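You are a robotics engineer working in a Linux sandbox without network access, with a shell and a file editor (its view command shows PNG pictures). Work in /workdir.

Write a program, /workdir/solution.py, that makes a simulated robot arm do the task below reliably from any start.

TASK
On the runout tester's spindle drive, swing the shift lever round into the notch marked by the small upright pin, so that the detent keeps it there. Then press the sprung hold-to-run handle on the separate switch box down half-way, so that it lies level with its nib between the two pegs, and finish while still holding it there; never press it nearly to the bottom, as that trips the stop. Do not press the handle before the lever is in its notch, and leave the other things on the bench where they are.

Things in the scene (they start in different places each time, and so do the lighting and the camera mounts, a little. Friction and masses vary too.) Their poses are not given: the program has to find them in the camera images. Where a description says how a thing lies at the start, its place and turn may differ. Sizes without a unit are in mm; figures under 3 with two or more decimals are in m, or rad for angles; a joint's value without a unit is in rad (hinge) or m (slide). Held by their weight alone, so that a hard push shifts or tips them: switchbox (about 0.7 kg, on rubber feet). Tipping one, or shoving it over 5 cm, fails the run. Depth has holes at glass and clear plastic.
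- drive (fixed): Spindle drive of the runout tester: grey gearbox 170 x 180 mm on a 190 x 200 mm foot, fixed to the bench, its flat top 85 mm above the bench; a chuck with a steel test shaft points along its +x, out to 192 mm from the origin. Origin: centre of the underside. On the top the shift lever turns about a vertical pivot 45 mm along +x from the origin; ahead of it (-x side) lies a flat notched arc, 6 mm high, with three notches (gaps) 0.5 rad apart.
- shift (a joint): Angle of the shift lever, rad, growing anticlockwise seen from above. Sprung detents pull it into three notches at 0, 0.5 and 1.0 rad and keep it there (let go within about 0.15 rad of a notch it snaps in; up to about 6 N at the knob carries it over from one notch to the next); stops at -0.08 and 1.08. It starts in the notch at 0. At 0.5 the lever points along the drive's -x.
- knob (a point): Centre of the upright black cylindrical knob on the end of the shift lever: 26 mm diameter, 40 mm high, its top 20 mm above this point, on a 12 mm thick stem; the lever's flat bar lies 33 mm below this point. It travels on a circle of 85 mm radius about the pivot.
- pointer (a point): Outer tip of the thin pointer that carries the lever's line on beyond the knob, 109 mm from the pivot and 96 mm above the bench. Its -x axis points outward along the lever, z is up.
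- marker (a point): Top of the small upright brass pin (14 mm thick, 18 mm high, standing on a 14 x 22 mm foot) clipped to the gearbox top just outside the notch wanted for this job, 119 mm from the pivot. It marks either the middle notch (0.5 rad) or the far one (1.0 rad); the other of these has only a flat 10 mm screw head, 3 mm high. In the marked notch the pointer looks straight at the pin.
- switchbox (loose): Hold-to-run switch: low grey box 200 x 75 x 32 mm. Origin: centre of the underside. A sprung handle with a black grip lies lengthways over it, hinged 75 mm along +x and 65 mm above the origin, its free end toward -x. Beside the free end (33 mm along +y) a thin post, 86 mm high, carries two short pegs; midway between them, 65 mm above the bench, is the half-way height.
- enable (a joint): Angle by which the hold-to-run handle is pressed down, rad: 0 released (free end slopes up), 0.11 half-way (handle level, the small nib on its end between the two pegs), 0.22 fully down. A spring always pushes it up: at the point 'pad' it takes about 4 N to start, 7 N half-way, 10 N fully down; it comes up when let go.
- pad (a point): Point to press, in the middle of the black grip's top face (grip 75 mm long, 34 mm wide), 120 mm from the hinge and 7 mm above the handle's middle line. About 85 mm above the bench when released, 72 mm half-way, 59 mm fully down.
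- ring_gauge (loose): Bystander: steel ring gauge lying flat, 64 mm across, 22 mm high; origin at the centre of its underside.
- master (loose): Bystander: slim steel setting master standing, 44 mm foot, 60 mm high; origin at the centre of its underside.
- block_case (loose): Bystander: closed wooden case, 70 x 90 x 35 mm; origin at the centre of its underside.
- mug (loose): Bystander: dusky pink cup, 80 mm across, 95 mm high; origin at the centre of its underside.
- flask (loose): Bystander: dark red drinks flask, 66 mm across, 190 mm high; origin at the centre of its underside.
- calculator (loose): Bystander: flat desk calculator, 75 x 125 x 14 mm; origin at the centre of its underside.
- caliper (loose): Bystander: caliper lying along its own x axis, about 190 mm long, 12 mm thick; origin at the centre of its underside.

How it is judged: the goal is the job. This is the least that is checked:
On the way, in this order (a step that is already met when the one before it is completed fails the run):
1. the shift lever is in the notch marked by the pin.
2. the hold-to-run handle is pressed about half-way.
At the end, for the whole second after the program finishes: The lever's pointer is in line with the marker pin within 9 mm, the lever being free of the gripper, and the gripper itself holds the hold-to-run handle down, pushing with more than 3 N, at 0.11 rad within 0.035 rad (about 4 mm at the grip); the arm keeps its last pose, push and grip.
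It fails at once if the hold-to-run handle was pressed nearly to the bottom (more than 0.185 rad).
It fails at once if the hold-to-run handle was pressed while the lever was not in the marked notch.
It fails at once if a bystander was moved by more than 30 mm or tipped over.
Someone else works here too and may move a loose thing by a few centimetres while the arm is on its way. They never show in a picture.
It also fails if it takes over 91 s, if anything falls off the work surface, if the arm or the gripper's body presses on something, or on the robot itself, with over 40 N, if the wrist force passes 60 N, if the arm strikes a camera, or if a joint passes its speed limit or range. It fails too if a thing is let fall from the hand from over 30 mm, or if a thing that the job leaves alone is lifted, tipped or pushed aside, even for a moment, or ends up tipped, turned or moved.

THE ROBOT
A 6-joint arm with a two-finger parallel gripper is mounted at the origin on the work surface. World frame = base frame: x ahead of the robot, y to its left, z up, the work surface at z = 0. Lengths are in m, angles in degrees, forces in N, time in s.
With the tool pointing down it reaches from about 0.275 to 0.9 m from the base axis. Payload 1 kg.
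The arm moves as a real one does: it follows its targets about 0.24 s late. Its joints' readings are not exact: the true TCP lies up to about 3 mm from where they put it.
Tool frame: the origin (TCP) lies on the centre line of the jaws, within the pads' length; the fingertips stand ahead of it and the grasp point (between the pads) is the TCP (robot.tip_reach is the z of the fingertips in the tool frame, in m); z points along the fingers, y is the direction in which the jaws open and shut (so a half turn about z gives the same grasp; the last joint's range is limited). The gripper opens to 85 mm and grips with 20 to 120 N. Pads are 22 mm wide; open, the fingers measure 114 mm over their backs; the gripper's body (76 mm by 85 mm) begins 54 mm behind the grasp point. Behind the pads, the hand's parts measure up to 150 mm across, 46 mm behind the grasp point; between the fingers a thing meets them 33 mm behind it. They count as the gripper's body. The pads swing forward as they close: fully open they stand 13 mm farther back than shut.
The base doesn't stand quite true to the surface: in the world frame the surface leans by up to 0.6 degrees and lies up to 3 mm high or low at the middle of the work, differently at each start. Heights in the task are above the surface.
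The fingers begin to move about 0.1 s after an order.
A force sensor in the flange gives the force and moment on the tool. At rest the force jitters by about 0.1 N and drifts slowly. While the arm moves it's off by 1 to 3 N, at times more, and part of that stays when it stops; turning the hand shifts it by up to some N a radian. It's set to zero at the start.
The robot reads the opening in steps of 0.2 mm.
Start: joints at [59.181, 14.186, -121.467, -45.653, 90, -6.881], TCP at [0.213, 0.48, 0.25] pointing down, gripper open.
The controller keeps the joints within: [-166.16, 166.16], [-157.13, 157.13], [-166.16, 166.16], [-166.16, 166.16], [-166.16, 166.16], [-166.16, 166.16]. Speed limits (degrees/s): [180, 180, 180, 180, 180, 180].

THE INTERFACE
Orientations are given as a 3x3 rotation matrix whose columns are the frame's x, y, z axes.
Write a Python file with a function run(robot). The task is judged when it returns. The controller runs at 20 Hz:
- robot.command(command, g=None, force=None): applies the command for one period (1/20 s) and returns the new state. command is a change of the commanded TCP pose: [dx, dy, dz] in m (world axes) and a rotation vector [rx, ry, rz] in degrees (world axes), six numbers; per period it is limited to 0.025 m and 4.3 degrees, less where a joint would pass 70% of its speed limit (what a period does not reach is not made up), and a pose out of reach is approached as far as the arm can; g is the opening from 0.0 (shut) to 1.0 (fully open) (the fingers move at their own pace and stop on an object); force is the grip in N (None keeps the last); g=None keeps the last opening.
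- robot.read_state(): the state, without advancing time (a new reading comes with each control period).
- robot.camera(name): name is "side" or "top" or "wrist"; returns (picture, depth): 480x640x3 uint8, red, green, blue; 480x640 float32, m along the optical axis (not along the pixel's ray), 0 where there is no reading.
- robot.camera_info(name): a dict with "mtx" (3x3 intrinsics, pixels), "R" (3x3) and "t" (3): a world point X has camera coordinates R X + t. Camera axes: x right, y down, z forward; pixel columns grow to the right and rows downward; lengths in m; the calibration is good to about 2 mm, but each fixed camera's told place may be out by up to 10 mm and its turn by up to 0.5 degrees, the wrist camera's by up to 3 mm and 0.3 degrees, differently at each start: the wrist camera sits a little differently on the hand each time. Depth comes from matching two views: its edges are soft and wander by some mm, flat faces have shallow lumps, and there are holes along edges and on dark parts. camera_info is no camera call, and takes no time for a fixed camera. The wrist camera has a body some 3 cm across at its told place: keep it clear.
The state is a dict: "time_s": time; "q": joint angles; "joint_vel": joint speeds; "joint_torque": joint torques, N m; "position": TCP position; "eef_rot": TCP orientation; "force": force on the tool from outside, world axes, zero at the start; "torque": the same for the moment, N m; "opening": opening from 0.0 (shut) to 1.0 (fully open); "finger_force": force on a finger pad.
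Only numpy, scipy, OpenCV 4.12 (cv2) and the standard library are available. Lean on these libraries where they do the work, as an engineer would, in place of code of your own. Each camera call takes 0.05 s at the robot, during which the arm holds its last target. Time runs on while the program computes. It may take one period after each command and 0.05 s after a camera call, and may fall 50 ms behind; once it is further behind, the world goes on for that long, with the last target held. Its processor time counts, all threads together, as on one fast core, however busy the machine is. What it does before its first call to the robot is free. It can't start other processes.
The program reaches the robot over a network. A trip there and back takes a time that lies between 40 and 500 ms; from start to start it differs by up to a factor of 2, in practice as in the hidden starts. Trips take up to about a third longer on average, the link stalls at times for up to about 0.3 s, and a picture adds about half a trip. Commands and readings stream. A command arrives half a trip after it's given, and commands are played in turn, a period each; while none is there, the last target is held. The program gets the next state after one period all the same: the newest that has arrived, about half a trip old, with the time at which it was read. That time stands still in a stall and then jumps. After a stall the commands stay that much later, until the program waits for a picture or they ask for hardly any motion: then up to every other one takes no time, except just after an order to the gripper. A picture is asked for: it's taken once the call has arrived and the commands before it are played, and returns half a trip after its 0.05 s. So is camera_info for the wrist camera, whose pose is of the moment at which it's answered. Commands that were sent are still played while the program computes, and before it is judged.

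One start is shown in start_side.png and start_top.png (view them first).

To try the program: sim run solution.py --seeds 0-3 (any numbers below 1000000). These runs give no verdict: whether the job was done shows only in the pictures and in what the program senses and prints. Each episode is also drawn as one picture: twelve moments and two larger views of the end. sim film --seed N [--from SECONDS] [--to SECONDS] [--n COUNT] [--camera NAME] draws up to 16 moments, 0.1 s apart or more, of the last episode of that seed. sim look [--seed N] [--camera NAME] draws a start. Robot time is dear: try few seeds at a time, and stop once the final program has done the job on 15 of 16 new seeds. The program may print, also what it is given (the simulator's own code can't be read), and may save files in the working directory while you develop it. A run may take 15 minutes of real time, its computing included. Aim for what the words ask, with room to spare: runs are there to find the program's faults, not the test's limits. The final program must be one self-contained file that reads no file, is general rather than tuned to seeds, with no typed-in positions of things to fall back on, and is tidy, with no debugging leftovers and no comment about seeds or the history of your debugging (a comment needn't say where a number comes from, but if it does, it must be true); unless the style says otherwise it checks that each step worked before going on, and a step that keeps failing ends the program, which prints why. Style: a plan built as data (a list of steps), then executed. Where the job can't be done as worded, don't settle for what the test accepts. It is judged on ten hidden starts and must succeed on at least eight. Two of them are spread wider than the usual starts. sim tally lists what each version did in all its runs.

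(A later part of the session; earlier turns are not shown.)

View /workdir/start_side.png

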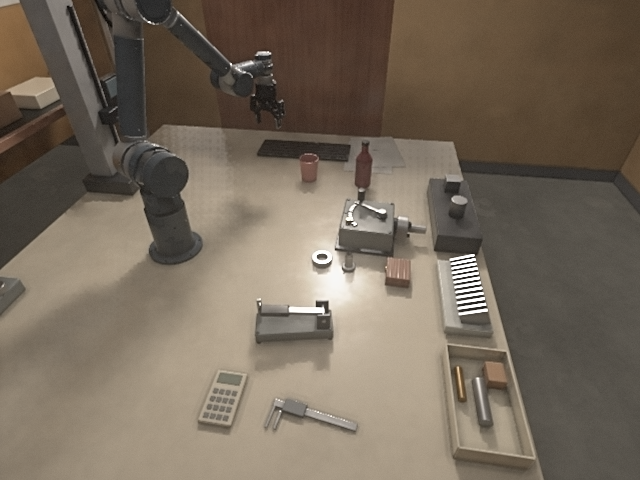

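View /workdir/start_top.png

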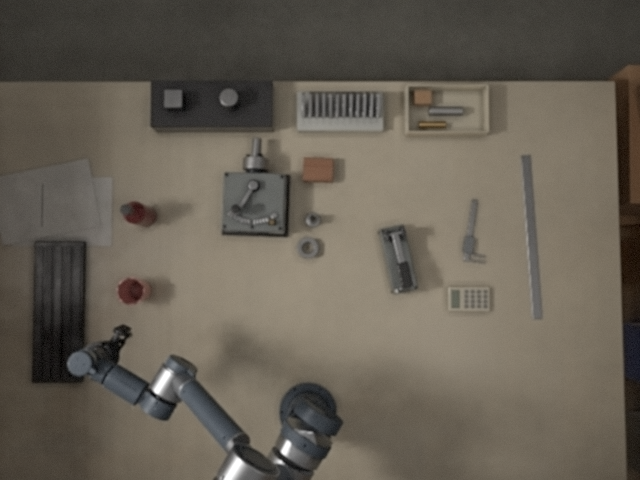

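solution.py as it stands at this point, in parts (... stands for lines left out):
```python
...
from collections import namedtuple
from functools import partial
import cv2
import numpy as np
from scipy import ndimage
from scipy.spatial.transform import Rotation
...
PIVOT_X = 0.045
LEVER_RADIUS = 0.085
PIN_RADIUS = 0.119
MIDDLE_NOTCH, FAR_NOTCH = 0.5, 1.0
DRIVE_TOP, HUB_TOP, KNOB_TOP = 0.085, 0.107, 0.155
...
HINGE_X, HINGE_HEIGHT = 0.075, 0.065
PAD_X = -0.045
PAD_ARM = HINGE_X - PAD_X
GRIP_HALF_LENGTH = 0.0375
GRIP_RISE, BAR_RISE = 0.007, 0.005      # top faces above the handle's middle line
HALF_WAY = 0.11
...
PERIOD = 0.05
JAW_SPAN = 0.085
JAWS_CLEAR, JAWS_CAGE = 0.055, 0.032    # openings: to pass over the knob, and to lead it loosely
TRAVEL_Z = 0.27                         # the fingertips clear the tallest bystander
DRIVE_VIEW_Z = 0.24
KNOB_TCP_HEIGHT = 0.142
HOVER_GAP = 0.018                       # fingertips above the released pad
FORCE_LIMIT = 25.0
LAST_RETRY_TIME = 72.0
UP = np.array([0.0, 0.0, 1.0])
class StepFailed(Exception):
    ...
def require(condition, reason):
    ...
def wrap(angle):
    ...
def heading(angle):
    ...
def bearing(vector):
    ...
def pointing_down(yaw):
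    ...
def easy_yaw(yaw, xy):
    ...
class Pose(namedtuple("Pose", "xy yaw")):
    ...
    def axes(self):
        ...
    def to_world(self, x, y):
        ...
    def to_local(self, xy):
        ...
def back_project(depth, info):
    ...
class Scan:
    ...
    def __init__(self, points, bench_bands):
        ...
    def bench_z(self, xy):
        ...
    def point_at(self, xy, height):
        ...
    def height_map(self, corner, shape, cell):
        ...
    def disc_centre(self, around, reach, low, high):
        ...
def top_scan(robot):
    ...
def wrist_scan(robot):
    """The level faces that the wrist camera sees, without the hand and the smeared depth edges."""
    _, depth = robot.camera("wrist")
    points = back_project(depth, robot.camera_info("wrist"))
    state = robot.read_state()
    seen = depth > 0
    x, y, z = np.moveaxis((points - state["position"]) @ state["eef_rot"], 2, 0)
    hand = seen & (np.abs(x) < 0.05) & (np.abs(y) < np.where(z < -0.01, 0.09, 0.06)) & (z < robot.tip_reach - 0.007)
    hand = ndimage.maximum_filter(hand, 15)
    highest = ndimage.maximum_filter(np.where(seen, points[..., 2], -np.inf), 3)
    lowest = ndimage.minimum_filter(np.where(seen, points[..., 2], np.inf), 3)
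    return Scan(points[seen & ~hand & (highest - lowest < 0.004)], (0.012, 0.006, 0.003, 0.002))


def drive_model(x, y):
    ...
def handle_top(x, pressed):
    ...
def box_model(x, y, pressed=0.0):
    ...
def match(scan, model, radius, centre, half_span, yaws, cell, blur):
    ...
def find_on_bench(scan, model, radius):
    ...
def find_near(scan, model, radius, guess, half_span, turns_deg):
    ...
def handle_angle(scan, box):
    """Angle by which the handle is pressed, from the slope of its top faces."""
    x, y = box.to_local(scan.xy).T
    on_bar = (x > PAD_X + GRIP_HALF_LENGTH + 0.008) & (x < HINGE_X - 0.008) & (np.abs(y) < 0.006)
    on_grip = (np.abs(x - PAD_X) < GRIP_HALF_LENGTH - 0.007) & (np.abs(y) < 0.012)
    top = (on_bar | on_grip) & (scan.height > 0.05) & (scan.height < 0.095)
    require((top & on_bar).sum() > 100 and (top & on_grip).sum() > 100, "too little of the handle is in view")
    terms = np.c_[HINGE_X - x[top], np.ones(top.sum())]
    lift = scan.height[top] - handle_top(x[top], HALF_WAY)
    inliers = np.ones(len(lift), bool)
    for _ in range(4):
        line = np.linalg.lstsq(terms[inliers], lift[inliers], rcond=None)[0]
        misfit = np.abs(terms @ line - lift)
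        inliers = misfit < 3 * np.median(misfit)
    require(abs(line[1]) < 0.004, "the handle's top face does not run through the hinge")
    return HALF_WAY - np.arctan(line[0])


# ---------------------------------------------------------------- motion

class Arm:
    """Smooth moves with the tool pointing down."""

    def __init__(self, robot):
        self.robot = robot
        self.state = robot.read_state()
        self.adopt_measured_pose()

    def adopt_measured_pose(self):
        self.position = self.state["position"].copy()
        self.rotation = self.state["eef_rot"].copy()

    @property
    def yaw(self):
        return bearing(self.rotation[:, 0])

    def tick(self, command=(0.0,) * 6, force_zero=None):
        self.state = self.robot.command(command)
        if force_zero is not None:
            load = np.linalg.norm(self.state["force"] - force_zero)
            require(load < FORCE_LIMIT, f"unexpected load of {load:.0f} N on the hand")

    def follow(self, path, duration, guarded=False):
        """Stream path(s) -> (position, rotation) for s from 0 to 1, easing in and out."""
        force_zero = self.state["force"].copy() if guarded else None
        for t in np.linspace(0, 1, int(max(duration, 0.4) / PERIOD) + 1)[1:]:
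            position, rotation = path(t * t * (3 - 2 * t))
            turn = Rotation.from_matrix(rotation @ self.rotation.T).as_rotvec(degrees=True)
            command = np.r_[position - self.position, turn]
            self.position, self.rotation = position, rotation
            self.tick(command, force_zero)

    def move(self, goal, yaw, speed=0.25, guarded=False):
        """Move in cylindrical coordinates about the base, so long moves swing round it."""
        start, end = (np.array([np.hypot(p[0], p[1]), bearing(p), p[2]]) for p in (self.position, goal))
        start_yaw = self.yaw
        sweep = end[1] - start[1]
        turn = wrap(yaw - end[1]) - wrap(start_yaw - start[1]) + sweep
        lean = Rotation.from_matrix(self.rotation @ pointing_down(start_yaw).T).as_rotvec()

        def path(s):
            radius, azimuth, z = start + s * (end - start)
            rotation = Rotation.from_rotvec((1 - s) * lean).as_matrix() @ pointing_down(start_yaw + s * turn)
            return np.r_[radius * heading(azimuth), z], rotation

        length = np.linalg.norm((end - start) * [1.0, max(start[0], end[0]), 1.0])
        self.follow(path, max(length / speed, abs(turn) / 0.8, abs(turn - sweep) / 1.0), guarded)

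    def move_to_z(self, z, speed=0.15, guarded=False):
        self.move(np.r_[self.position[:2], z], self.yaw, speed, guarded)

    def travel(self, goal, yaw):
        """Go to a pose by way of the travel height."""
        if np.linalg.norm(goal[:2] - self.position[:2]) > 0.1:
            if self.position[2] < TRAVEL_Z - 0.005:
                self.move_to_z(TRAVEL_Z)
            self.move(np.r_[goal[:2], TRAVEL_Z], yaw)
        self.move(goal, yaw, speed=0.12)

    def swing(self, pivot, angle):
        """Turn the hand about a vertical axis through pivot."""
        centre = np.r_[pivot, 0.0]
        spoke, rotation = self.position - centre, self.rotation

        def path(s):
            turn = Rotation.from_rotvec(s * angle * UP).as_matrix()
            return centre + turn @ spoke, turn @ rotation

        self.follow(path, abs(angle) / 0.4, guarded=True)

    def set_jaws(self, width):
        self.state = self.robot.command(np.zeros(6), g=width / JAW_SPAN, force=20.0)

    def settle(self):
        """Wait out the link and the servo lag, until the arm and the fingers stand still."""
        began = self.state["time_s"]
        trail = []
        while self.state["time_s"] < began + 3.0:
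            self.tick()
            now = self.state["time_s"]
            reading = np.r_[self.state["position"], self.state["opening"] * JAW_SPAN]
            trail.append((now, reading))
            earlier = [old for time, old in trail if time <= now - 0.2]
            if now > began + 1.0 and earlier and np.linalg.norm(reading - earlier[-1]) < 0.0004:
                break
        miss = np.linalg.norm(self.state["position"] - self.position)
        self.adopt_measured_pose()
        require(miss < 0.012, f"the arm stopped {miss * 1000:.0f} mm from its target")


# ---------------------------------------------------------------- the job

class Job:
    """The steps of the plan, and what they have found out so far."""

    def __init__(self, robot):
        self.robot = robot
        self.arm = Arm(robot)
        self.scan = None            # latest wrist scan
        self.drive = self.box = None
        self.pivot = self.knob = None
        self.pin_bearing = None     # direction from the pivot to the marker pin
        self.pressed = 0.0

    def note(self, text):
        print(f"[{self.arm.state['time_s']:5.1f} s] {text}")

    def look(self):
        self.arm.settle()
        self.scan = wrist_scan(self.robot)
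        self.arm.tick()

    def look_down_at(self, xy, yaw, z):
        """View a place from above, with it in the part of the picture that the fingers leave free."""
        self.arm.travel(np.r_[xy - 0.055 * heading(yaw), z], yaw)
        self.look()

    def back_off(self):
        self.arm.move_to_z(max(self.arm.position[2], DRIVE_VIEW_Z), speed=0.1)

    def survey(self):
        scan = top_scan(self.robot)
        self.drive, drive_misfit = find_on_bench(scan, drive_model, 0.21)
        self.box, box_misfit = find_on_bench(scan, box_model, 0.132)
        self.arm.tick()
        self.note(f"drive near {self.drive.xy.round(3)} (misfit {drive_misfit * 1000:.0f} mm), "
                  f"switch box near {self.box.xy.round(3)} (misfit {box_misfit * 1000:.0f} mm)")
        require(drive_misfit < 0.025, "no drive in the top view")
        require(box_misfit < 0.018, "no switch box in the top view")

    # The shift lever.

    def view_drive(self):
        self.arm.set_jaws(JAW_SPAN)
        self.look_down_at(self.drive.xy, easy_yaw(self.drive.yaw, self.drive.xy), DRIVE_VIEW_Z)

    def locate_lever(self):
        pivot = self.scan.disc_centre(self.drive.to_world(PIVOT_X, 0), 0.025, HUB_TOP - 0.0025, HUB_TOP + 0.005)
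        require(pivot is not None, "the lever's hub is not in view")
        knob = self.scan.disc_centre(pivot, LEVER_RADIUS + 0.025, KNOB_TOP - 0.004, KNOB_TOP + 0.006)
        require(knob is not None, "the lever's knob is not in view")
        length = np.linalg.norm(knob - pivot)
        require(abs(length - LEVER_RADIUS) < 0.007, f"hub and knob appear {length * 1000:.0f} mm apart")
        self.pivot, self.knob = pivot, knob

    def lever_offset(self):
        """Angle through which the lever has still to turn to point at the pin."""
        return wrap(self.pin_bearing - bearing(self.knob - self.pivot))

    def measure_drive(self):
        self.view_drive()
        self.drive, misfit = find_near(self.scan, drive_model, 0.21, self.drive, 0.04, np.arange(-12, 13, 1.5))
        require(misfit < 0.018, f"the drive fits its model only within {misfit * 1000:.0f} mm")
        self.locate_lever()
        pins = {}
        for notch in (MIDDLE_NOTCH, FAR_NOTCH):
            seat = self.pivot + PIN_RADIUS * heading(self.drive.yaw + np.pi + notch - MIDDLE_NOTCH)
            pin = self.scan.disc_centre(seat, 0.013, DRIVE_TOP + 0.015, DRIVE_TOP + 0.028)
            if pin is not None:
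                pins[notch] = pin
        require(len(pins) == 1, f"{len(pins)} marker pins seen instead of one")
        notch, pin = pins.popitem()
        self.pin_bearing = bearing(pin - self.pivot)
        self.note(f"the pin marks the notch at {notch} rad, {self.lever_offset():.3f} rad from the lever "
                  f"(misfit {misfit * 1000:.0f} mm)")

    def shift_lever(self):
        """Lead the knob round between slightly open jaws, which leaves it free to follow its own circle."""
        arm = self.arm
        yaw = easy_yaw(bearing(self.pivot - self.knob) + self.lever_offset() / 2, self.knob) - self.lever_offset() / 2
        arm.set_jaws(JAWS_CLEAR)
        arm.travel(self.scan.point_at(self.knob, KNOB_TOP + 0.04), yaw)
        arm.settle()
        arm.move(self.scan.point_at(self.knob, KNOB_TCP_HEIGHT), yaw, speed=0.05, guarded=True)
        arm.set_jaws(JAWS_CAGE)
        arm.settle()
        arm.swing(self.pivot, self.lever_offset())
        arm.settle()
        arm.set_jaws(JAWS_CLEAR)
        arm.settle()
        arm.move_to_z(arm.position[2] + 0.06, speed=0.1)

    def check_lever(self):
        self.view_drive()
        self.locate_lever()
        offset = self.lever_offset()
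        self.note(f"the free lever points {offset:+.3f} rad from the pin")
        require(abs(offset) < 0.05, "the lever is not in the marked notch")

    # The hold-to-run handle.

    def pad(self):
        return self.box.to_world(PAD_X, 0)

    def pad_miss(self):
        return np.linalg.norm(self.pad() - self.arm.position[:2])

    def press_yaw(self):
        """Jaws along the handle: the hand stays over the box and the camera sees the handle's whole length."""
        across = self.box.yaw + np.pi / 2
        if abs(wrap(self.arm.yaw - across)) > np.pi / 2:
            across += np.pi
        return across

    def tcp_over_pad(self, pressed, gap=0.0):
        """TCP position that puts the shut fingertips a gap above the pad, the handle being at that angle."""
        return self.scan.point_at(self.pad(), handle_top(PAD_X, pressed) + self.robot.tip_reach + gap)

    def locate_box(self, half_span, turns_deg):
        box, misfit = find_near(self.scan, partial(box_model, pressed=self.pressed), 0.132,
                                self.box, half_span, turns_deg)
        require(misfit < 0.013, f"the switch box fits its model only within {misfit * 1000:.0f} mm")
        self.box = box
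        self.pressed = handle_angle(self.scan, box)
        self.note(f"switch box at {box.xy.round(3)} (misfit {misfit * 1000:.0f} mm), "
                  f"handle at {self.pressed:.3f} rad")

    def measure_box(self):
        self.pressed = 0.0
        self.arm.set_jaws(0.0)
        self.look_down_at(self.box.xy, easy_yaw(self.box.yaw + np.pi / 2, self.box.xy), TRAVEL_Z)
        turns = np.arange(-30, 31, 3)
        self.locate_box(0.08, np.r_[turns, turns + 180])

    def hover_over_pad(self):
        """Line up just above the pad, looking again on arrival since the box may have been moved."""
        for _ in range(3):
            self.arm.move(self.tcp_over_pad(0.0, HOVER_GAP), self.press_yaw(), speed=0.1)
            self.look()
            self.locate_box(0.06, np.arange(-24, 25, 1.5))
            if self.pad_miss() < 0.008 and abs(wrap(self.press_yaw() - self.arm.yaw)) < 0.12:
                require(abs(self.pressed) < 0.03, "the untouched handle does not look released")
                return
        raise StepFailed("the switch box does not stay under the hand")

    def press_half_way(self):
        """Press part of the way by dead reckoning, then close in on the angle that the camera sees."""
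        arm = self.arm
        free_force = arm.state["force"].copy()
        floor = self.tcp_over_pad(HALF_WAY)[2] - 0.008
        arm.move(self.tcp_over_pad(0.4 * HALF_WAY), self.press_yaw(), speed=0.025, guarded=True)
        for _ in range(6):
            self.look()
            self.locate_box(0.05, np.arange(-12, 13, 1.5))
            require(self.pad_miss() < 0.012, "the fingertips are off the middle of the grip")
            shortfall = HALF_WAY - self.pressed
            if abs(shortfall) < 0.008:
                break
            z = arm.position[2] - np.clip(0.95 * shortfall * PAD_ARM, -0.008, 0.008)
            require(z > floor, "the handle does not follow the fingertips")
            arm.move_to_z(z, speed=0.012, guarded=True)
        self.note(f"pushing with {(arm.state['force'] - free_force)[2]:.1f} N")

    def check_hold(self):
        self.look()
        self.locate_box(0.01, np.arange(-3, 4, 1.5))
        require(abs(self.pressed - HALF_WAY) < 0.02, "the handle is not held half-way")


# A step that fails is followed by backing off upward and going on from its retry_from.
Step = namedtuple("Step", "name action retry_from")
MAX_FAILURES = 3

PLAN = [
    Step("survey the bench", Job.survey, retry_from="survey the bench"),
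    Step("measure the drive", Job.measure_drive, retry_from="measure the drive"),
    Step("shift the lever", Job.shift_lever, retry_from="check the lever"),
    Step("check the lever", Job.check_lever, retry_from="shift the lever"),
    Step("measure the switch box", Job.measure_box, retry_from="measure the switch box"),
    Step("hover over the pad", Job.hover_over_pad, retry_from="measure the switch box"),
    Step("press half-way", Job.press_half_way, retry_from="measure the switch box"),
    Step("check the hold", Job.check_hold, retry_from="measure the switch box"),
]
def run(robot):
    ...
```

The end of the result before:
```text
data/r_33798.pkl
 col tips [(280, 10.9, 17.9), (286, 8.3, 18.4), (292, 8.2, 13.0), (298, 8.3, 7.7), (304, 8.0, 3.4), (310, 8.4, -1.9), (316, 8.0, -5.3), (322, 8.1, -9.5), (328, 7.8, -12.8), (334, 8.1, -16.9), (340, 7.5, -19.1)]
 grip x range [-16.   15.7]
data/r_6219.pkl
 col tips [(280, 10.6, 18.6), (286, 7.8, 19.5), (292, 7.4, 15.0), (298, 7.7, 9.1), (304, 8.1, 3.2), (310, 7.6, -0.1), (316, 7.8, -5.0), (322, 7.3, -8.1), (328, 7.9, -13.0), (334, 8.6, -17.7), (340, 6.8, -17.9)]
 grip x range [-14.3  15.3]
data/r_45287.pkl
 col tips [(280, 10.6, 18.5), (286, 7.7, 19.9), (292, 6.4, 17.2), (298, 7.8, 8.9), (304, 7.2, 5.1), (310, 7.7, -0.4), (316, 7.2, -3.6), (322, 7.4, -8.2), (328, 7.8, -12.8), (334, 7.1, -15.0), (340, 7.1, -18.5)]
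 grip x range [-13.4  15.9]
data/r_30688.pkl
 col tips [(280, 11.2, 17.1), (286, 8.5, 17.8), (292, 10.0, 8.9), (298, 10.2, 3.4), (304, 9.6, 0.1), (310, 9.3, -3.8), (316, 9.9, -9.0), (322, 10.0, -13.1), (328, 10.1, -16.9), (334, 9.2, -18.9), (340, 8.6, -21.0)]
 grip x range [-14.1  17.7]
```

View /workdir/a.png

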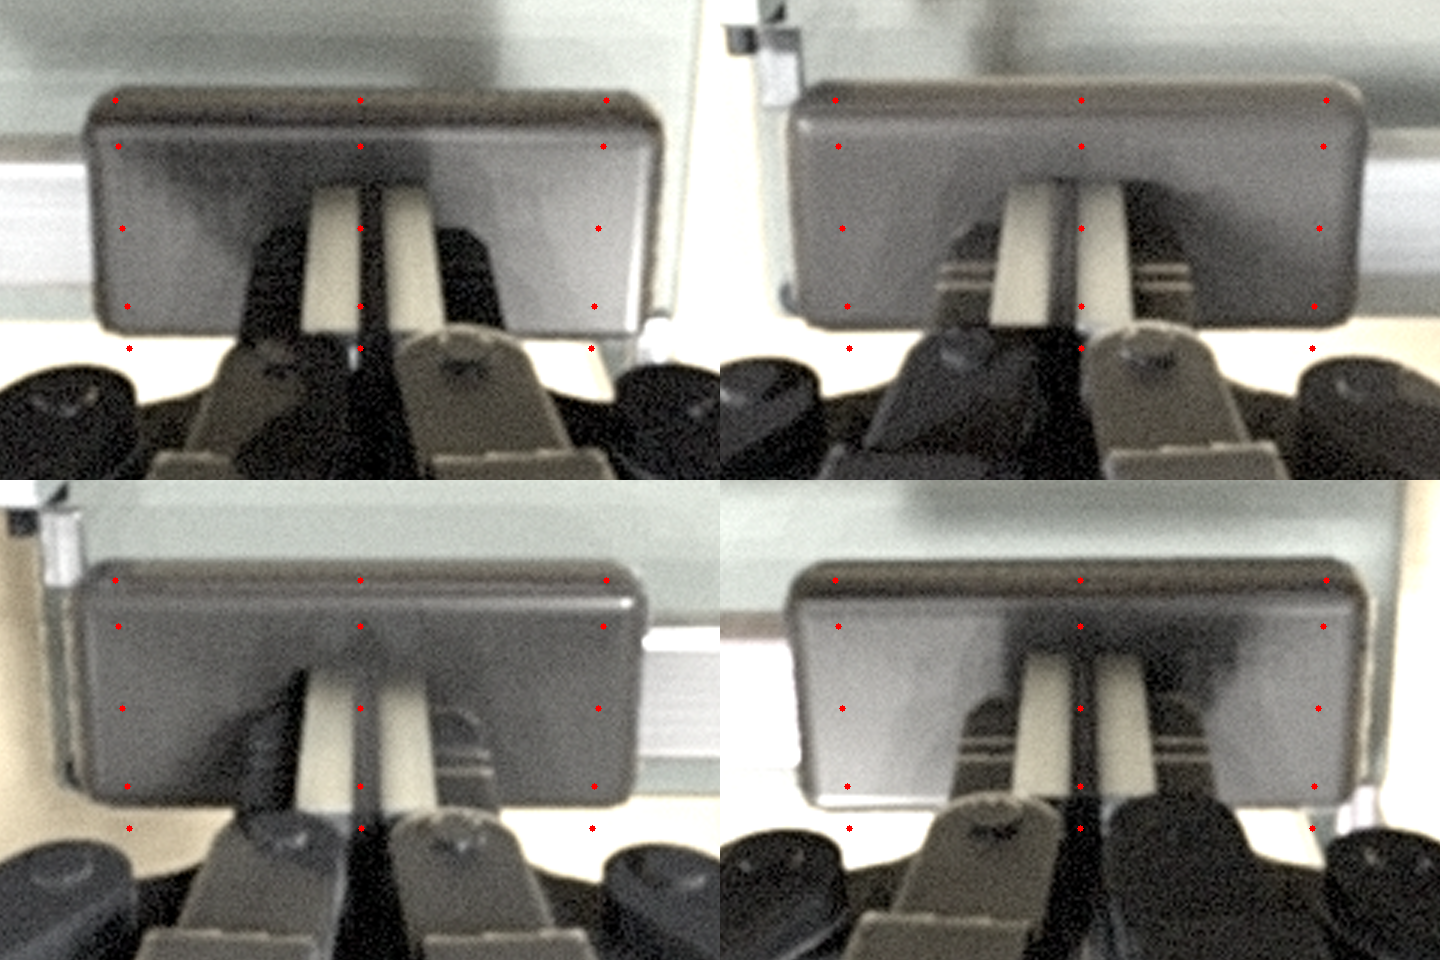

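```bash
cd /workdir; python3 - <<'E'
s=open('solution.py').read()
old=s[s.index("    def measure_drive(self):"):s.index("    def shift_lever(self):")]
new='''    def locate_pin(self):
        pins = {}
        for notch in (MIDDLE_NOTCH, FAR_NOTCH):
            seat = self.pivot + PIN_RADIUS * heading(self.drive.yaw + np.pi + notch - MIDDLE_NOTCH)
            pin = self.scan.disc_centre(seat, 0.013, DRIVE_TOP + 0.015, DRIVE_TOP + 0.028)
            if pin is not None:
                pins[notch] = pin
        require(len(pins) == 1, f"{len(pins)} marker pins seen instead of one")
        notch, pin = pins.popitem()
        self.pin_bearing = bearing(pin - self.pivot)
        self.note(f"the pin marks the notch at {notch} rad, {self.lever_offset():.3f} rad from the lever")

    def measure_drive(self):
        self.view_drive()
        self.drive, misfit = find_near(self.scan, drive_model, 0.21, self.drive, 0.04, np.arange(-12, 13, 1.5))
        require(misfit < 0.018, f"the drive fits its model only within {misfit * 1000:.0f} mm")
        self.locate_lever()
        if self.pin_bearing is None:        # read once, while the knob cannot hide it
            self.locate_pin()

'''
s=s.replace(old,new)
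s=s.replace('Job.shift_lever, retry_from="check the lever"','Job.shift_lever, retry_from="measure the drive"')
s=s.replace('Job.check_lever, retry_from="shift the lever"','Job.check_lever, retry_from="measure the drive"')
s=s.replace('''        arm = self.arm
        yaw = easy_yaw(bearing(self.pivot - self.knob) + self.lever_offset() / 2, self.knob) - self.lever_offset() / 2
''','''        arm = self.arm
        angle = self.lever_offset()
        yaw = easy_yaw(bearing(self.pivot - self.knob) + angle / 2, self.knob) - angle / 2
''').replace("arm.swing(self.pivot, self.lever_offset())","arm.swing(self.pivot, angle)")
s=s.replace("misfit < 0.013","misfit < 0.015")
s=s.replace('''    hand = seen & (np.abs(x) < 0.05) & (np.abs(y) < np.where(z < -0.01, 0.09, 0.06)) & (z < robot.tip_reach - 0.007)
''','''    half_width = np.where(z < -0.01, 0.09, 0.06)
    hand = seen & (np.abs(x) < 0.05) & (np.abs(y) < half_width) & (z < robot.tip_reach - 0.007)
''')
open('solution.py','w').write(s)
E
sim run solution.py --seeds 100-105
```

```text
seed 100: ran (31.92 s, 0.93 s of it while the program computed)
  peaks (forces smoothed over 0.04 s; joint_speed as a share of its limit): {'wrist_N': 8.86, 'joint_speed': 0.35}
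  printed:
    [  0.6 s] drive near [0.605 0.155] (misfit 13 mm), switch box near [ 0.5   -0.285] (misfit 8 mm)
    [  5.3 s] the pin marks the notch at 0.5 rad, 0.502 rad from the lever
    [ 15.6 s] the free lever points +0.012 rad from the pin
    [ 20.0 s] switch box at [ 0.504 -0.267] (misfit 6 mm), handle at -0.003 rad
    [ 23.4 s] switch box at [ 0.502 -0.267] (misfit 9 mm), handle at -0.003 rad
    [ 26.2 s] switch box at [ 0.502 -0.267] (misfit 9 mm), handle at 0.046 rad
    [ 28.6 s] switch box at [ 0.502 -0.267] (misfit 8 mm), handle at 0.106 rad
    [ 28.6 s] pushing with 6.5 N
    [ 30.4 s] switch box at [ 0.502 -0.267] (misfit 8 mm), handle at 0.106 rad
    [ 30.4 s] done: the lever is in the marked notch and the handle is held half-way
seed 101: ran (35.84 s, 0.9 s of it while the program computed)
  peaks (forces smoothed over 0.04 s; joint_speed as a share of its limit): {'wrist_N': 9.63, 'joint_speed': 0.37}
  printed:
    [  0.6 s] drive near [ 0.56  -0.305] (misfit 13 mm), switch box near [0.49  0.255] (misfit 7 mm)
    [  7.3 s] the pin marks the notch at 1.0 rad, 1.007 rad from the lever
    [ 19.2 s] the free lever points +0.016 rad from the pin
    [ 24.0 s] switch box at [0.492 0.255] (misfit 5 mm), handle at -0.004 rad
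    [ 27.5 s] switch box at [0.492 0.255] (misfit 8 mm), handle at -0.002 rad
    [ 30.3 s] switch box at [0.49  0.253] (misfit 9 mm), handle at 0.039 rad
    [ 32.7 s] switch box at [0.49  0.253] (misfit 8 mm), handle at 0.104 rad
    [ 32.7 s] pushing with 7.2 N
    [ 34.3 s] switch box at [0.488 0.253] (misfit 8 mm), handle at 0.104 rad
    [ 34.3 s] done: the lever is in the marked notch and the handle is held half-way
seed 102: ran (39.71 s, 0.99 s of it while the program computed)
  peaks (forces smoothed over 0.04 s; joint_speed as a share of its limit): {'wrist_N': 8.92, 'joint_speed': 0.39}; upsets: ['switchbox was moved 26 mm at 24.2 s']
  printed:
    [  0.7 s] drive near [0.625 0.245] (misfit 13 mm), switch box near [ 0.54 -0.16] (misfit 8 mm)
    [  5.6 s] the pin marks the notch at 1.0 rad, 1.000 rad from the lever
    [ 18.4 s] the free lever points +0.003 rad from the pin
    [ 23.0 s] switch box at [ 0.526 -0.172] (misfit 5 mm), handle at -0.003 rad
    [ 27.3 s] switch box at [ 0.5   -0.164] (misfit 9 mm), handle at -0.002 rad
    [ 30.0 s] switch box at [ 0.5   -0.164] (misfit 8 mm), handle at -0.002 rad
    [ 33.3 s] switch box at [ 0.5   -0.164] (misfit 9 mm), handle at 0.061 rad
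    [ 35.9 s] switch box at [ 0.5   -0.164] (misfit 8 mm), handle at 0.104 rad
    [ 35.9 s] pushing with 6.3 N
    [ 38.0 s] switch box at [ 0.5   -0.164] (misfit 7 mm), handle at 0.104 rad
    [ 38.0 s] done: the lever is in the marked notch and the handle is held half-way
seed 103: ran (35.58 s, 0.95 s of it while the program computed)
  peaks (forces smoothed over 0.04 s; joint_speed as a share of its limit): {'wrist_N': 10.64, 'joint_speed': 0.35}; upsets: ['switchbox was moved 18 mm at 21.1 s']
  printed:
    [  0.6 s] drive near [ 0.51  -0.065] (misfit 10 mm), switch box near [0.495 0.245] (misfit 9 mm)
    [  6.7 s] the pin marks the notch at 1.0 rad, 1.007 rad from the lever
    [ 18.7 s] the free lever points +0.010 rad from the pin
    [ 22.8 s] switch box at [0.495 0.199] (misfit 7 mm), handle at -0.002 rad
    [ 26.4 s] switch box at [0.495 0.201] (misfit 8 mm), handle at -0.002 rad
    [ 29.5 s] switch box at [0.495 0.201] (misfit 9 mm), handle at 0.058 rad
    [ 32.0 s] switch box at [0.493 0.201] (misfit 8 mm), handle at 0.106 rad
    [ 32.0 s] pushing with 6.1 N
    [ 34.0 s] switch box at [0.493 0.201] (misfit 8 mm), handle at 0.106 rad
    [ 34.0 s] done: the lever is in the marked notch and the handle is held half-way
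seed 104: ran (33.35 s, 0.88 s of it while the program computed)
  peaks (forces smoothed over 0.04 s; joint_speed as a share of its limit): {'wrist_N': 7.9, 'joint_speed': 0.3}
  printed:
    [  0.6 s] drive near [0.475 0.315] (misfit 14 mm), switch box near [ 0.465 -0.235] (misfit 7 mm)
    [  5.4 s] the pin marks the notch at 0.5 rad, 0.491 rad from the lever
    [ 15.6 s] the free lever points -0.007 rad from the pin
    [ 20.5 s] switch box at [ 0.471 -0.233] (misfit 6 mm), handle at -0.002 rad
    [ 24.3 s] switch box at [ 0.469 -0.231] (misfit 8 mm), handle at -0.002 rad
    [ 27.4 s] switch box at [ 0.469 -0.231] (misfit 8 mm), handle at 0.042 rad
    [ 29.9 s] switch box at [ 0.469 -0.231] (misfit 8 mm), handle at 0.109 rad
    [ 29.9 s] pushing with 7.2 N
    [ 31.8 s] switch box at [ 0.469 -0.231] (misfit 7 mm), handle at 0.109 rad
    [ 31.8 s] done: the lever is in the marked notch and the handle is held half-way
seed 105: ran (36.9 s, 1.15 s of it while the program computed)
  peaks (forces smoothed over 0.04 s; joint_speed as a share of its limit): {'wrist_N': 8.97, 'joint_speed': 0.38}; upsets: ['switchbox was moved 29 mm at 23.7 s']
  printed:
    [  0.6 s] drive near [0.63  0.255] (misfit 13 mm), switch box near [ 0.57  -0.185] (misfit 8 mm)
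    [  5.2 s] the pin marks the notch at 1.0 rad, 1.005 rad from the lever
    [ 17.3 s] the free lever points +0.006 rad from the pin
    [ 22.2 s] switch box at [ 0.55  -0.197] (misfit 5 mm), handle at -0.000 rad
    [ 26.1 s] switch box at [ 0.572 -0.177] (misfit 11 mm), handle at -0.001 rad
    [ 28.3 s] switch box at [ 0.57  -0.177] (misfit 8 mm), handle at 0.000 rad
    [ 31.1 s] switch box at [ 0.57  -0.177] (misfit 9 mm), handle at 0.052 rad
    [ 33.6 s] switch box at [ 0.57  -0.177] (misfit 8 mm), handle at 0.103 rad
    [ 33.6 s] pushing with 6.7 N
    [ 35.3 s] switch box at [ 0.57  -0.177] (misfit 7 mm), handle at 0.103 rad
    [ 35.3 s] done: the lever is in the marked notch and the handle is held half-way
seed 100 drawn, picture: /workdir/pics/film_19_100.png
seed 101 drawn, picture: /workdir/pics/film_19_101.png
seed 102 drawn, picture: /workdir/pics/film_19_102.png
seed 103 drawn, picture: /workdir/pics/film_19_103.png
seed 104 drawn, picture: /workdir/pics/film_19_104.png
seed 105 drawn, picture: /workdir/pics/film_19_105.png
6 run
```

```bash
cd /workdir; sim run solution.py --seeds 106-110 | grep -v drawn | cut -c1-170
```

```bash
cd /workdir; sim run solution.py --seeds 111-115 | grep -v drawn | cut -c1-170
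python3 - <<'E'
import cv2,glob,numpy as np
a=[cv2.imread(glob.glob(f'pics/film_*_{s}.png')[0]) for s in range(100,116)]
w=[cv2.resize(i[675:,:600],(400,300)) for i in a];t=[i[760:1030,720:1130] for i in a]
g=lambda w:np.vstack([np.hstack(w[i:i+4]) for i in range(0,16,4)])
cv2.imwrite('a.png',g(w));cv2.imwrite('b.png',g(t))
E
sim tally
```

View /workdir/a.png

View /workdir/b.png

```text
seed 106: ran (38.33 s, 0.93 s of it while the program computed)
  peaks (forces smoothed over 0.04 s; joint_speed as a share of its limit): {'wrist_N': 9.57, 'joint_speed': 0.37}
  printed:
    [  0.7 s] drive near [ 0.575 -0.27 ] (misfit 15 mm), switch box near [0.58 0.19] (misfit 10 mm)
    [  7.4 s] the pin marks the notch at 1.0 rad, 0.986 rad from the lever
    [ 18.9 s] the free lever points +0.003 rad from the pin
    [ 23.7 s] switch box at [0.578 0.192] (misfit 5 mm), handle at -0.003 rad
    [ 27.3 s] switch box at [0.576 0.192] (misfit 8 mm), handle at -0.002 rad
    [ 30.2 s] switch box at [0.578 0.192] (misfit 9 mm), handle at 0.038 rad
    [ 32.6 s] switch box at [0.576 0.19 ] (misfit 9 mm), handle at 0.099 rad
    [ 34.9 s] switch box at [0.576 0.19 ] (misfit 8 mm), handle at 0.109 rad
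    [ 34.9 s] pushing with 7.1 N
    [ 36.7 s] switch box at [0.576 0.19 ] (misfit 8 mm), handle at 0.109 rad
    [ 36.7 s] done: the lever is in the marked notch and the handle is held half-way
seed 107: ran (33.39 s, 0.98 s of it while the program computed)
  peaks (forces smoothed over 0.04 s; joint_speed as a share of its limit): {'wrist_N': 7.59, 'joint_speed': 0.36}
  printed:
    [  0.6 s] drive near [0.58 0.34] (misfit 13 mm), switch box near [ 0.465 -0.22 ] (misfit 8 mm)
    [  5.1 s] the pin marks the notch at 0.5 rad, 0.500 rad from the lever
    [ 15.6 s] the free lever points +0.005 rad from the pin
    [ 20.9 s] switch box at [ 0.461 -0.204] (misfit 6 mm), handle at -0.002 rad
    [ 24.5 s] switch box at [ 0.459 -0.204] (misfit 8 mm), handle at -0.002 rad
    [ 27.4 s] switch box at [ 0.459 -0.204] (misfit 9 mm), handle at 0.059 rad
    [ 29.8 s] switch box at [ 0.459 -0.204] (misfit 8 mm), handle at 0.104 rad
    [ 29.8 s] pushing with 6.2 N
    [ 31.8 s] switch box at [ 0.459 -0.204] (misfit 7 mm), handle at 0.104 rad
    [ 31.8 s] done: the lever is in the marked notch and the handle is held half-way
seed 108: ran (32.62 s, 0.83 s of it while the program computed)
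  peaks (forces smoothed over 0.04 s; joint_speed as a share of its limit): {'wrist_N': 8.42, 'joint_speed': 0.38}; upsets: ['switchbox was moved 27 mm at 18.8 s']
  printed:
    [  0.7 s] drive near [0.56  0.155] (misfit 13 mm), switch box near [ 0.535 -0.29 ] (misfit 8 mm)
    [  5.3 s] the pin marks the notch at 0.5 rad, 0.491 rad from the lever
    [ 15.7 s] the free lever points +0.003 rad from the pin
    [ 20.2 s] switch box at [ 0.519 -0.296] (misfit 6 mm), handle at -0.003 rad
    [ 24.0 s] switch box at [ 0.517 -0.296] (misfit 8 mm), handle at -0.002 rad
    [ 26.9 s] switch box at [ 0.517 -0.296] (misfit 8 mm), handle at 0.070 rad
    [ 29.2 s] switch box at [ 0.517 -0.296] (misfit 8 mm), handle at 0.107 rad
    [ 29.2 s] pushing with 7.2 N
    [ 31.0 s] switch box at [ 0.517 -0.296] (misfit 7 mm), handle at 0.106 rad
    [ 31.0 s] done: the lever is in the marked notch and the handle is held half-way
seed 109: ran (34.69 s, 0.97 s of it while the program computed)
  peaks (forces smoothed over 0.04 s; joint_speed as a share of its limit): {'wrist_N': 9.51, 'joint_speed': 0.4}
  printed:
    [  0.7 s] drive near [ 0.47  -0.245] (misfit 13 mm), switch box near [0.42  0.305] (misfit 8 mm)
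    [  7.0 s] the pin marks the notch at 0.5 rad, 0.505 rad from the lever
    [ 17.2 s] the free lever points +0.008 rad from the pin
    [ 22.5 s] switch box at [0.432 0.323] (misfit 6 mm), handle at 0.000 rad
    [ 26.0 s] switch box at [0.43  0.323] (misfit 8 mm), handle at -0.000 rad
    [ 28.9 s] switch box at [0.428 0.321] (misfit 9 mm), handle at 0.042 rad
    [ 31.4 s] switch box at [0.428 0.321] (misfit 9 mm), handle at 0.105 rad
    [ 31.4 s] pushing with 6.7 N
    [ 33.1 s] switch box at [0.428 0.321] (misfit 8 mm), handle at 0.104 rad
    [ 33.1 s] done: the lever is in the marked notch and the handle is held half-way
seed 110: ran (35.67 s, 0.94 s of it while the program computed)
  peaks (forces smoothed over 0.04 s; joint_speed as a share of its limit): {'wrist_N': 9.82, 'joint_speed': 0.35}
  printed:
    [  0.6 s] drive near [0.545 0.2  ] (misfit 15 mm), switch box near [ 0.51 -0.22] (misfit 8 mm)
    [  5.3 s] the pin marks the notch at 0.5 rad, 0.496 rad from the lever
    [ 16.0 s] the free lever points -0.003 rad from the pin
    [ 20.3 s] switch box at [ 0.526 -0.216] (misfit 6 mm), handle at -0.001 rad
    [ 24.1 s] switch box at [ 0.526 -0.214] (misfit 8 mm), handle at -0.000 rad
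    [ 27.1 s] switch box at [ 0.524 -0.216] (misfit 9 mm), handle at 0.037 rad
    [ 29.6 s] switch box at [ 0.524 -0.216] (misfit 8 mm), handle at 0.099 rad
    [ 32.1 s] switch box at [ 0.524 -0.216] (misfit 7 mm), handle at 0.108 rad
    [ 32.1 s] pushing with 6.0 N
    [ 34.0 s] switch box at [ 0.524 -0.216] (misfit 7 mm), handle at 0.108 rad
    [ 34.0 s] done: the lever is in the marked notch and the handle is held half-way
5 run
```

```text
seed 111: ran (38.13 s, 0.87 s of it while the program computed)
  peaks (forces smoothed over 0.04 s; joint_speed as a share of its limit): {'wrist_N': 8.48, 'joint_speed': 0.41}
  printed:
    [  0.8 s] drive near [ 0.58  -0.225] (misfit 11 mm), switch box near [0.49  0.215] (misfit 8 mm)
    [  7.4 s] the pin marks the notch at 1.0 rad, 1.004 rad from the lever
    [ 19.6 s] the free lever points +0.009 rad from the pin
    [ 24.4 s] switch box at [0.482 0.227] (misfit 6 mm), handle at -0.002 rad
    [ 28.4 s] switch box at [0.482 0.227] (misfit 8 mm), handle at -0.002 rad
    [ 31.6 s] switch box at [0.48  0.227] (misfit 9 mm), handle at 0.037 rad
    [ 34.5 s] switch box at [0.48  0.227] (misfit 9 mm), handle at 0.104 rad
    [ 34.5 s] pushing with 6.3 N
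    [ 36.5 s] switch box at [0.48  0.227] (misfit 8 mm), handle at 0.104 rad
    [ 36.5 s] done: the lever is in the marked notch and the handle is held half-way
seed 112: ran (34.86 s, 0.87 s of it while the program computed)
  peaks (forces smoothed over 0.04 s; joint_speed as a share of its limit): {'wrist_N': 8.81, 'joint_speed': 0.47}
  printed:
    [  0.7 s] drive near [0.435 0.265] (misfit 12 mm), switch box near [ 0.63  -0.055] (misfit 8 mm)
    [  5.5 s] the pin marks the notch at 0.5 rad, 0.503 rad from the lever
    [ 16.2 s] the free lever points +0.002 rad from the pin
    [ 21.6 s] switch box at [ 0.622 -0.073] (misfit 6 mm), handle at -0.003 rad
    [ 25.5 s] switch box at [ 0.622 -0.073] (misfit 8 mm), handle at -0.003 rad
    [ 28.7 s] switch box at [ 0.622 -0.073] (misfit 9 mm), handle at 0.051 rad
    [ 31.2 s] switch box at [ 0.622 -0.073] (misfit 8 mm), handle at 0.104 rad
    [ 31.2 s] pushing with 6.4 N
    [ 33.2 s] switch box at [ 0.622 -0.073] (misfit 8 mm), handle at 0.104 rad
    [ 33.2 s] done: the lever is in the marked notch and the handle is held half-way
seed 113: ran (36.19 s, 0.92 s of it while the program computed)
  peaks (forces smoothed over 0.04 s; joint_speed as a share of its limit): {'wrist_N': 8.83, 'joint_speed': 0.4}
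  printed:
    [  0.5 s] drive near [0.505 0.17 ] (misfit 13 mm), switch box near [ 0.53  -0.295] (misfit 9 mm)
    [  5.2 s] the pin marks the notch at 1.0 rad, 1.004 rad from the lever
    [ 17.1 s] the free lever points +0.008 rad from the pin
    [ 21.6 s] switch box at [ 0.514 -0.301] (misfit 6 mm), handle at -0.002 rad
    [ 25.3 s] switch box at [ 0.514 -0.301] (misfit 8 mm), handle at -0.002 rad
    [ 28.1 s] switch box at [ 0.514 -0.301] (misfit 9 mm), handle at 0.051 rad
    [ 30.6 s] switch box at [ 0.514 -0.301] (misfit 9 mm), handle at 0.101 rad
    [ 32.8 s] switch box at [ 0.514 -0.301] (misfit 8 mm), handle at 0.108 rad
    [ 32.8 s] pushing with 6.9 N
    [ 34.6 s] switch box at [ 0.514 -0.301] (misfit 8 mm), handle at 0.108 rad
    [ 34.6 s] done: the lever is in the marked notch and the handle is held half-way
seed 114: ran (34.86 s, 0.85 s of it while the program computed)
  peaks (forces smoothed over 0.04 s; joint_speed as a share of its limit): {'wrist_N': 8.45, 'joint_speed': 0.37}
  printed:
    [  0.7 s] drive near [0.52 0.25] (misfit 11 mm), switch box near [ 0.525 -0.24 ] (misfit 7 mm)
    [  5.0 s] the pin marks the notch at 1.0 rad, 1.001 rad from the lever
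    [ 17.2 s] the free lever points +0.008 rad from the pin
    [ 22.3 s] switch box at [ 0.531 -0.224] (misfit 5 mm), handle at -0.002 rad
    [ 26.0 s] switch box at [ 0.529 -0.224] (misfit 8 mm), handle at -0.003 rad
    [ 28.9 s] switch box at [ 0.529 -0.224] (misfit 9 mm), handle at 0.060 rad
    [ 31.4 s] switch box at [ 0.529 -0.224] (misfit 8 mm), handle at 0.106 rad
    [ 31.4 s] pushing with 6.4 N
    [ 33.2 s] switch box at [ 0.529 -0.224] (misfit 7 mm), handle at 0.106 rad
    [ 33.2 s] done: the lever is in the marked notch and the handle is held half-way
seed 115: ran (32.21 s, 0.87 s of it while the program computed)
  peaks (forces smoothed over 0.04 s; joint_speed as a share of its limit): {'wrist_N': 8.19, 'joint_speed': 0.36}
  printed:
    [  0.6 s] drive near [0.47  0.205] (misfit 12 mm), switch box near [ 0.51 -0.36] (misfit 9 mm)
    [  4.9 s] the pin marks the notch at 0.5 rad, 0.500 rad from the lever
    [ 15.3 s] the free lever points +0.003 rad from the pin
    [ 20.5 s] switch box at [ 0.51  -0.358] (misfit 5 mm), handle at -0.003 rad
    [ 23.9 s] switch box at [ 0.51  -0.358] (misfit 8 mm), handle at -0.002 rad
    [ 26.7 s] switch box at [ 0.51  -0.358] (misfit 9 mm), handle at 0.076 rad
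    [ 29.0 s] switch box at [ 0.51  -0.358] (misfit 8 mm), handle at 0.105 rad
    [ 29.0 s] pushing with 7.4 N
    [ 30.6 s] switch box at [ 0.51  -0.358] (misfit 7 mm), handle at 0.105 rad
    [ 30.6 s] done: the lever is in the marked notch and the handle is held half-way
5 run
version 1, grab.py: 6 runs, on seeds 0-5; peak wrist force 0 N, highest fall 0 mm, largest shift of a thing to be left alone 0 mm
version 2, grab2.py: 3 runs, on seeds 0-2; peak wrist force 2 N, highest fall 0 mm, largest shift of a thing to be left alone 0 mm
version 3, dev.py: 4 runs, on seeds 0-3; peak wrist force 10 N, highest fall 0 mm, largest shift of a thing to be left alone 0 mm
version 4, solution.py as it stands: 16 runs, on seeds 100-115; peak wrist force 11 N, highest fall 0 mm, largest shift of a thing to be left alone 0 mm
```

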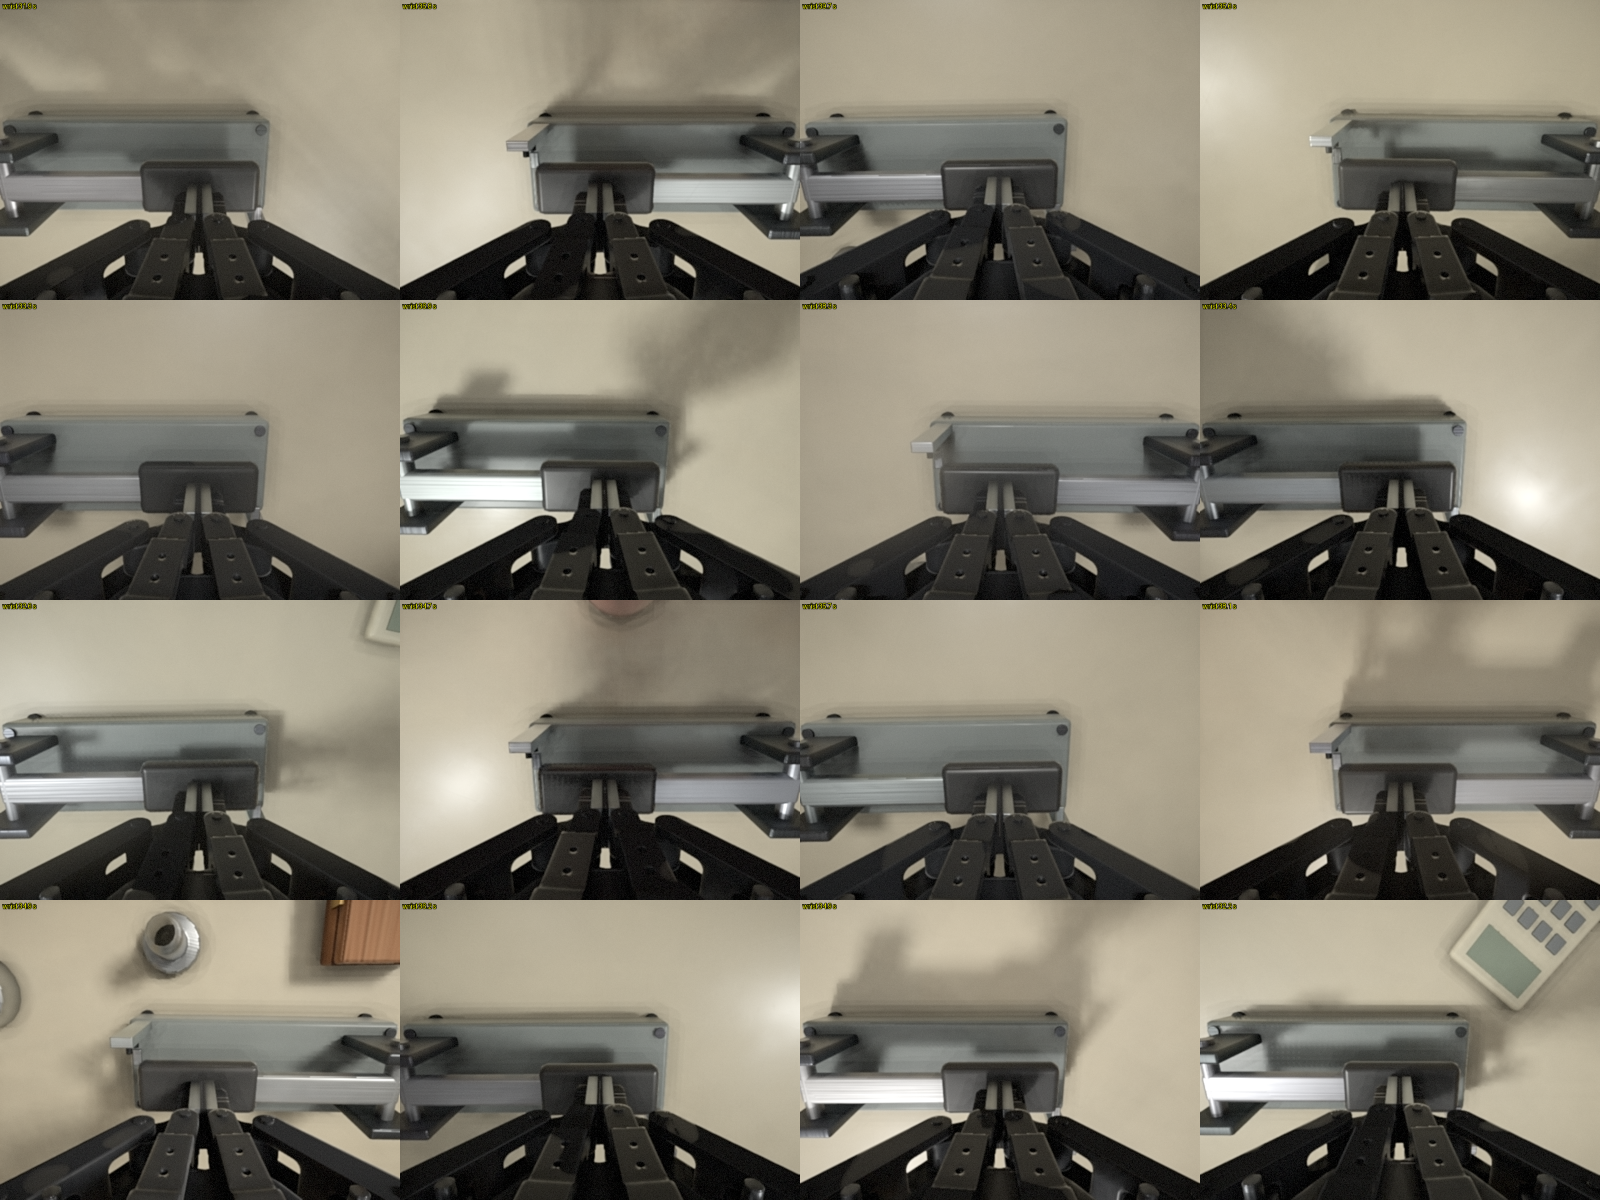

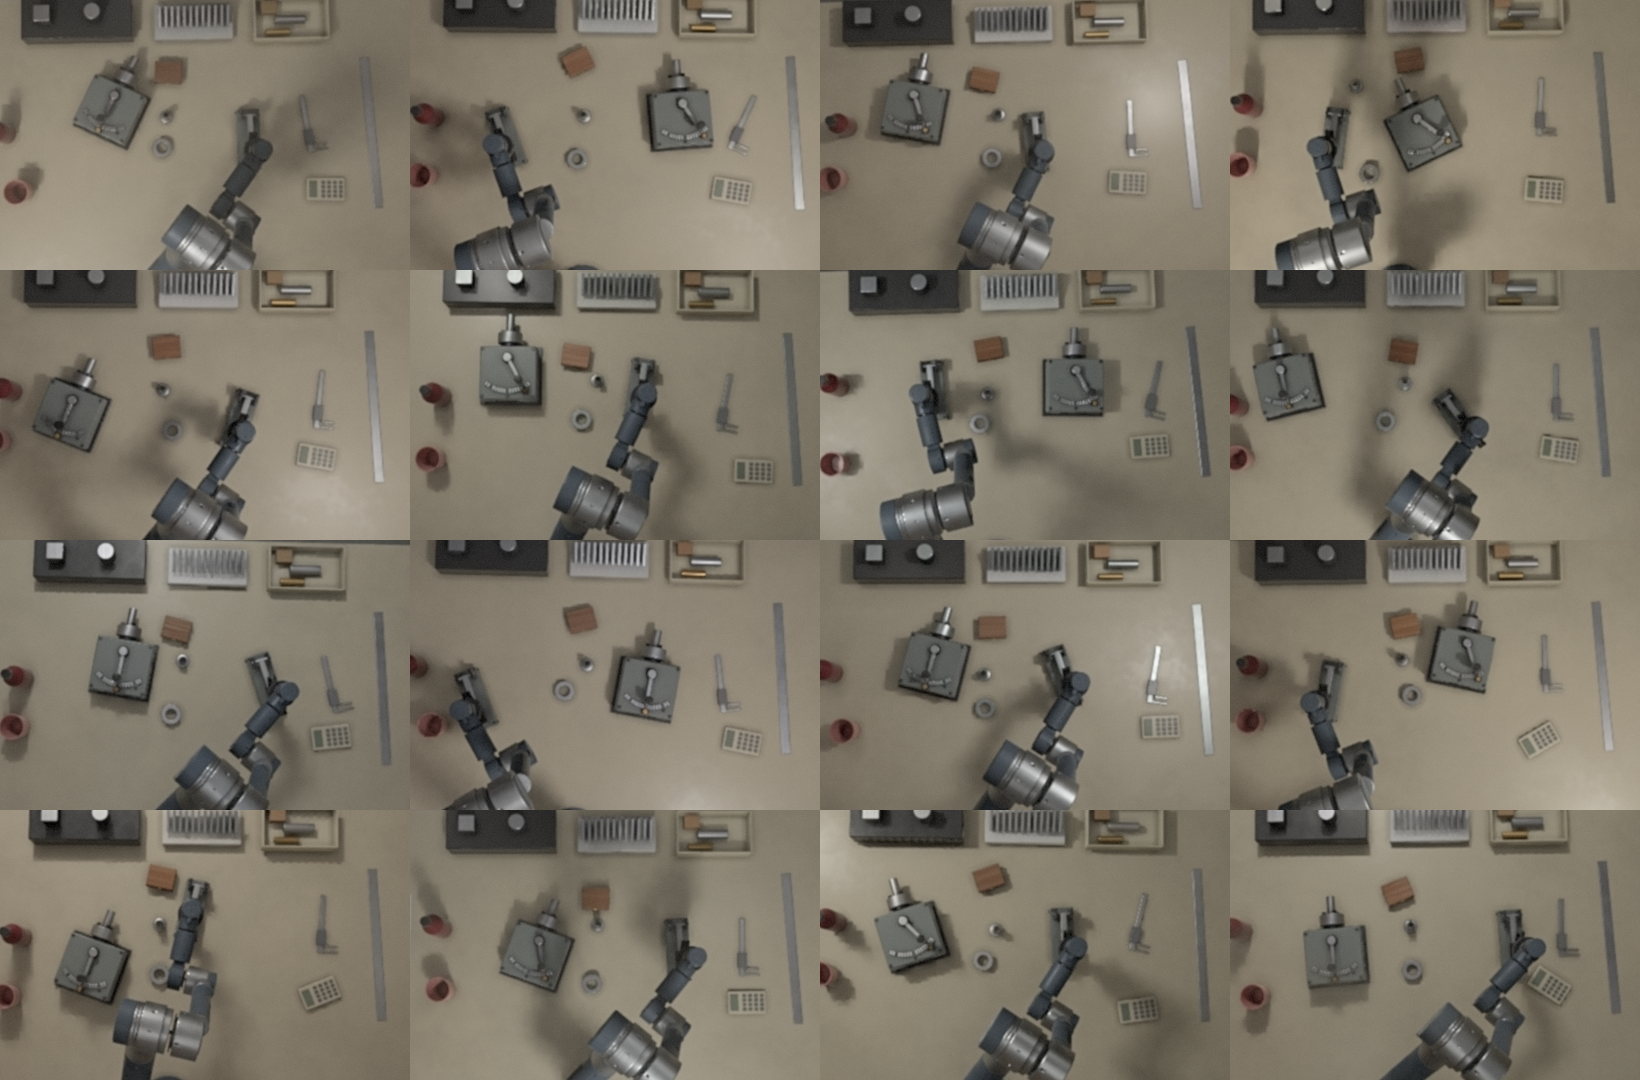

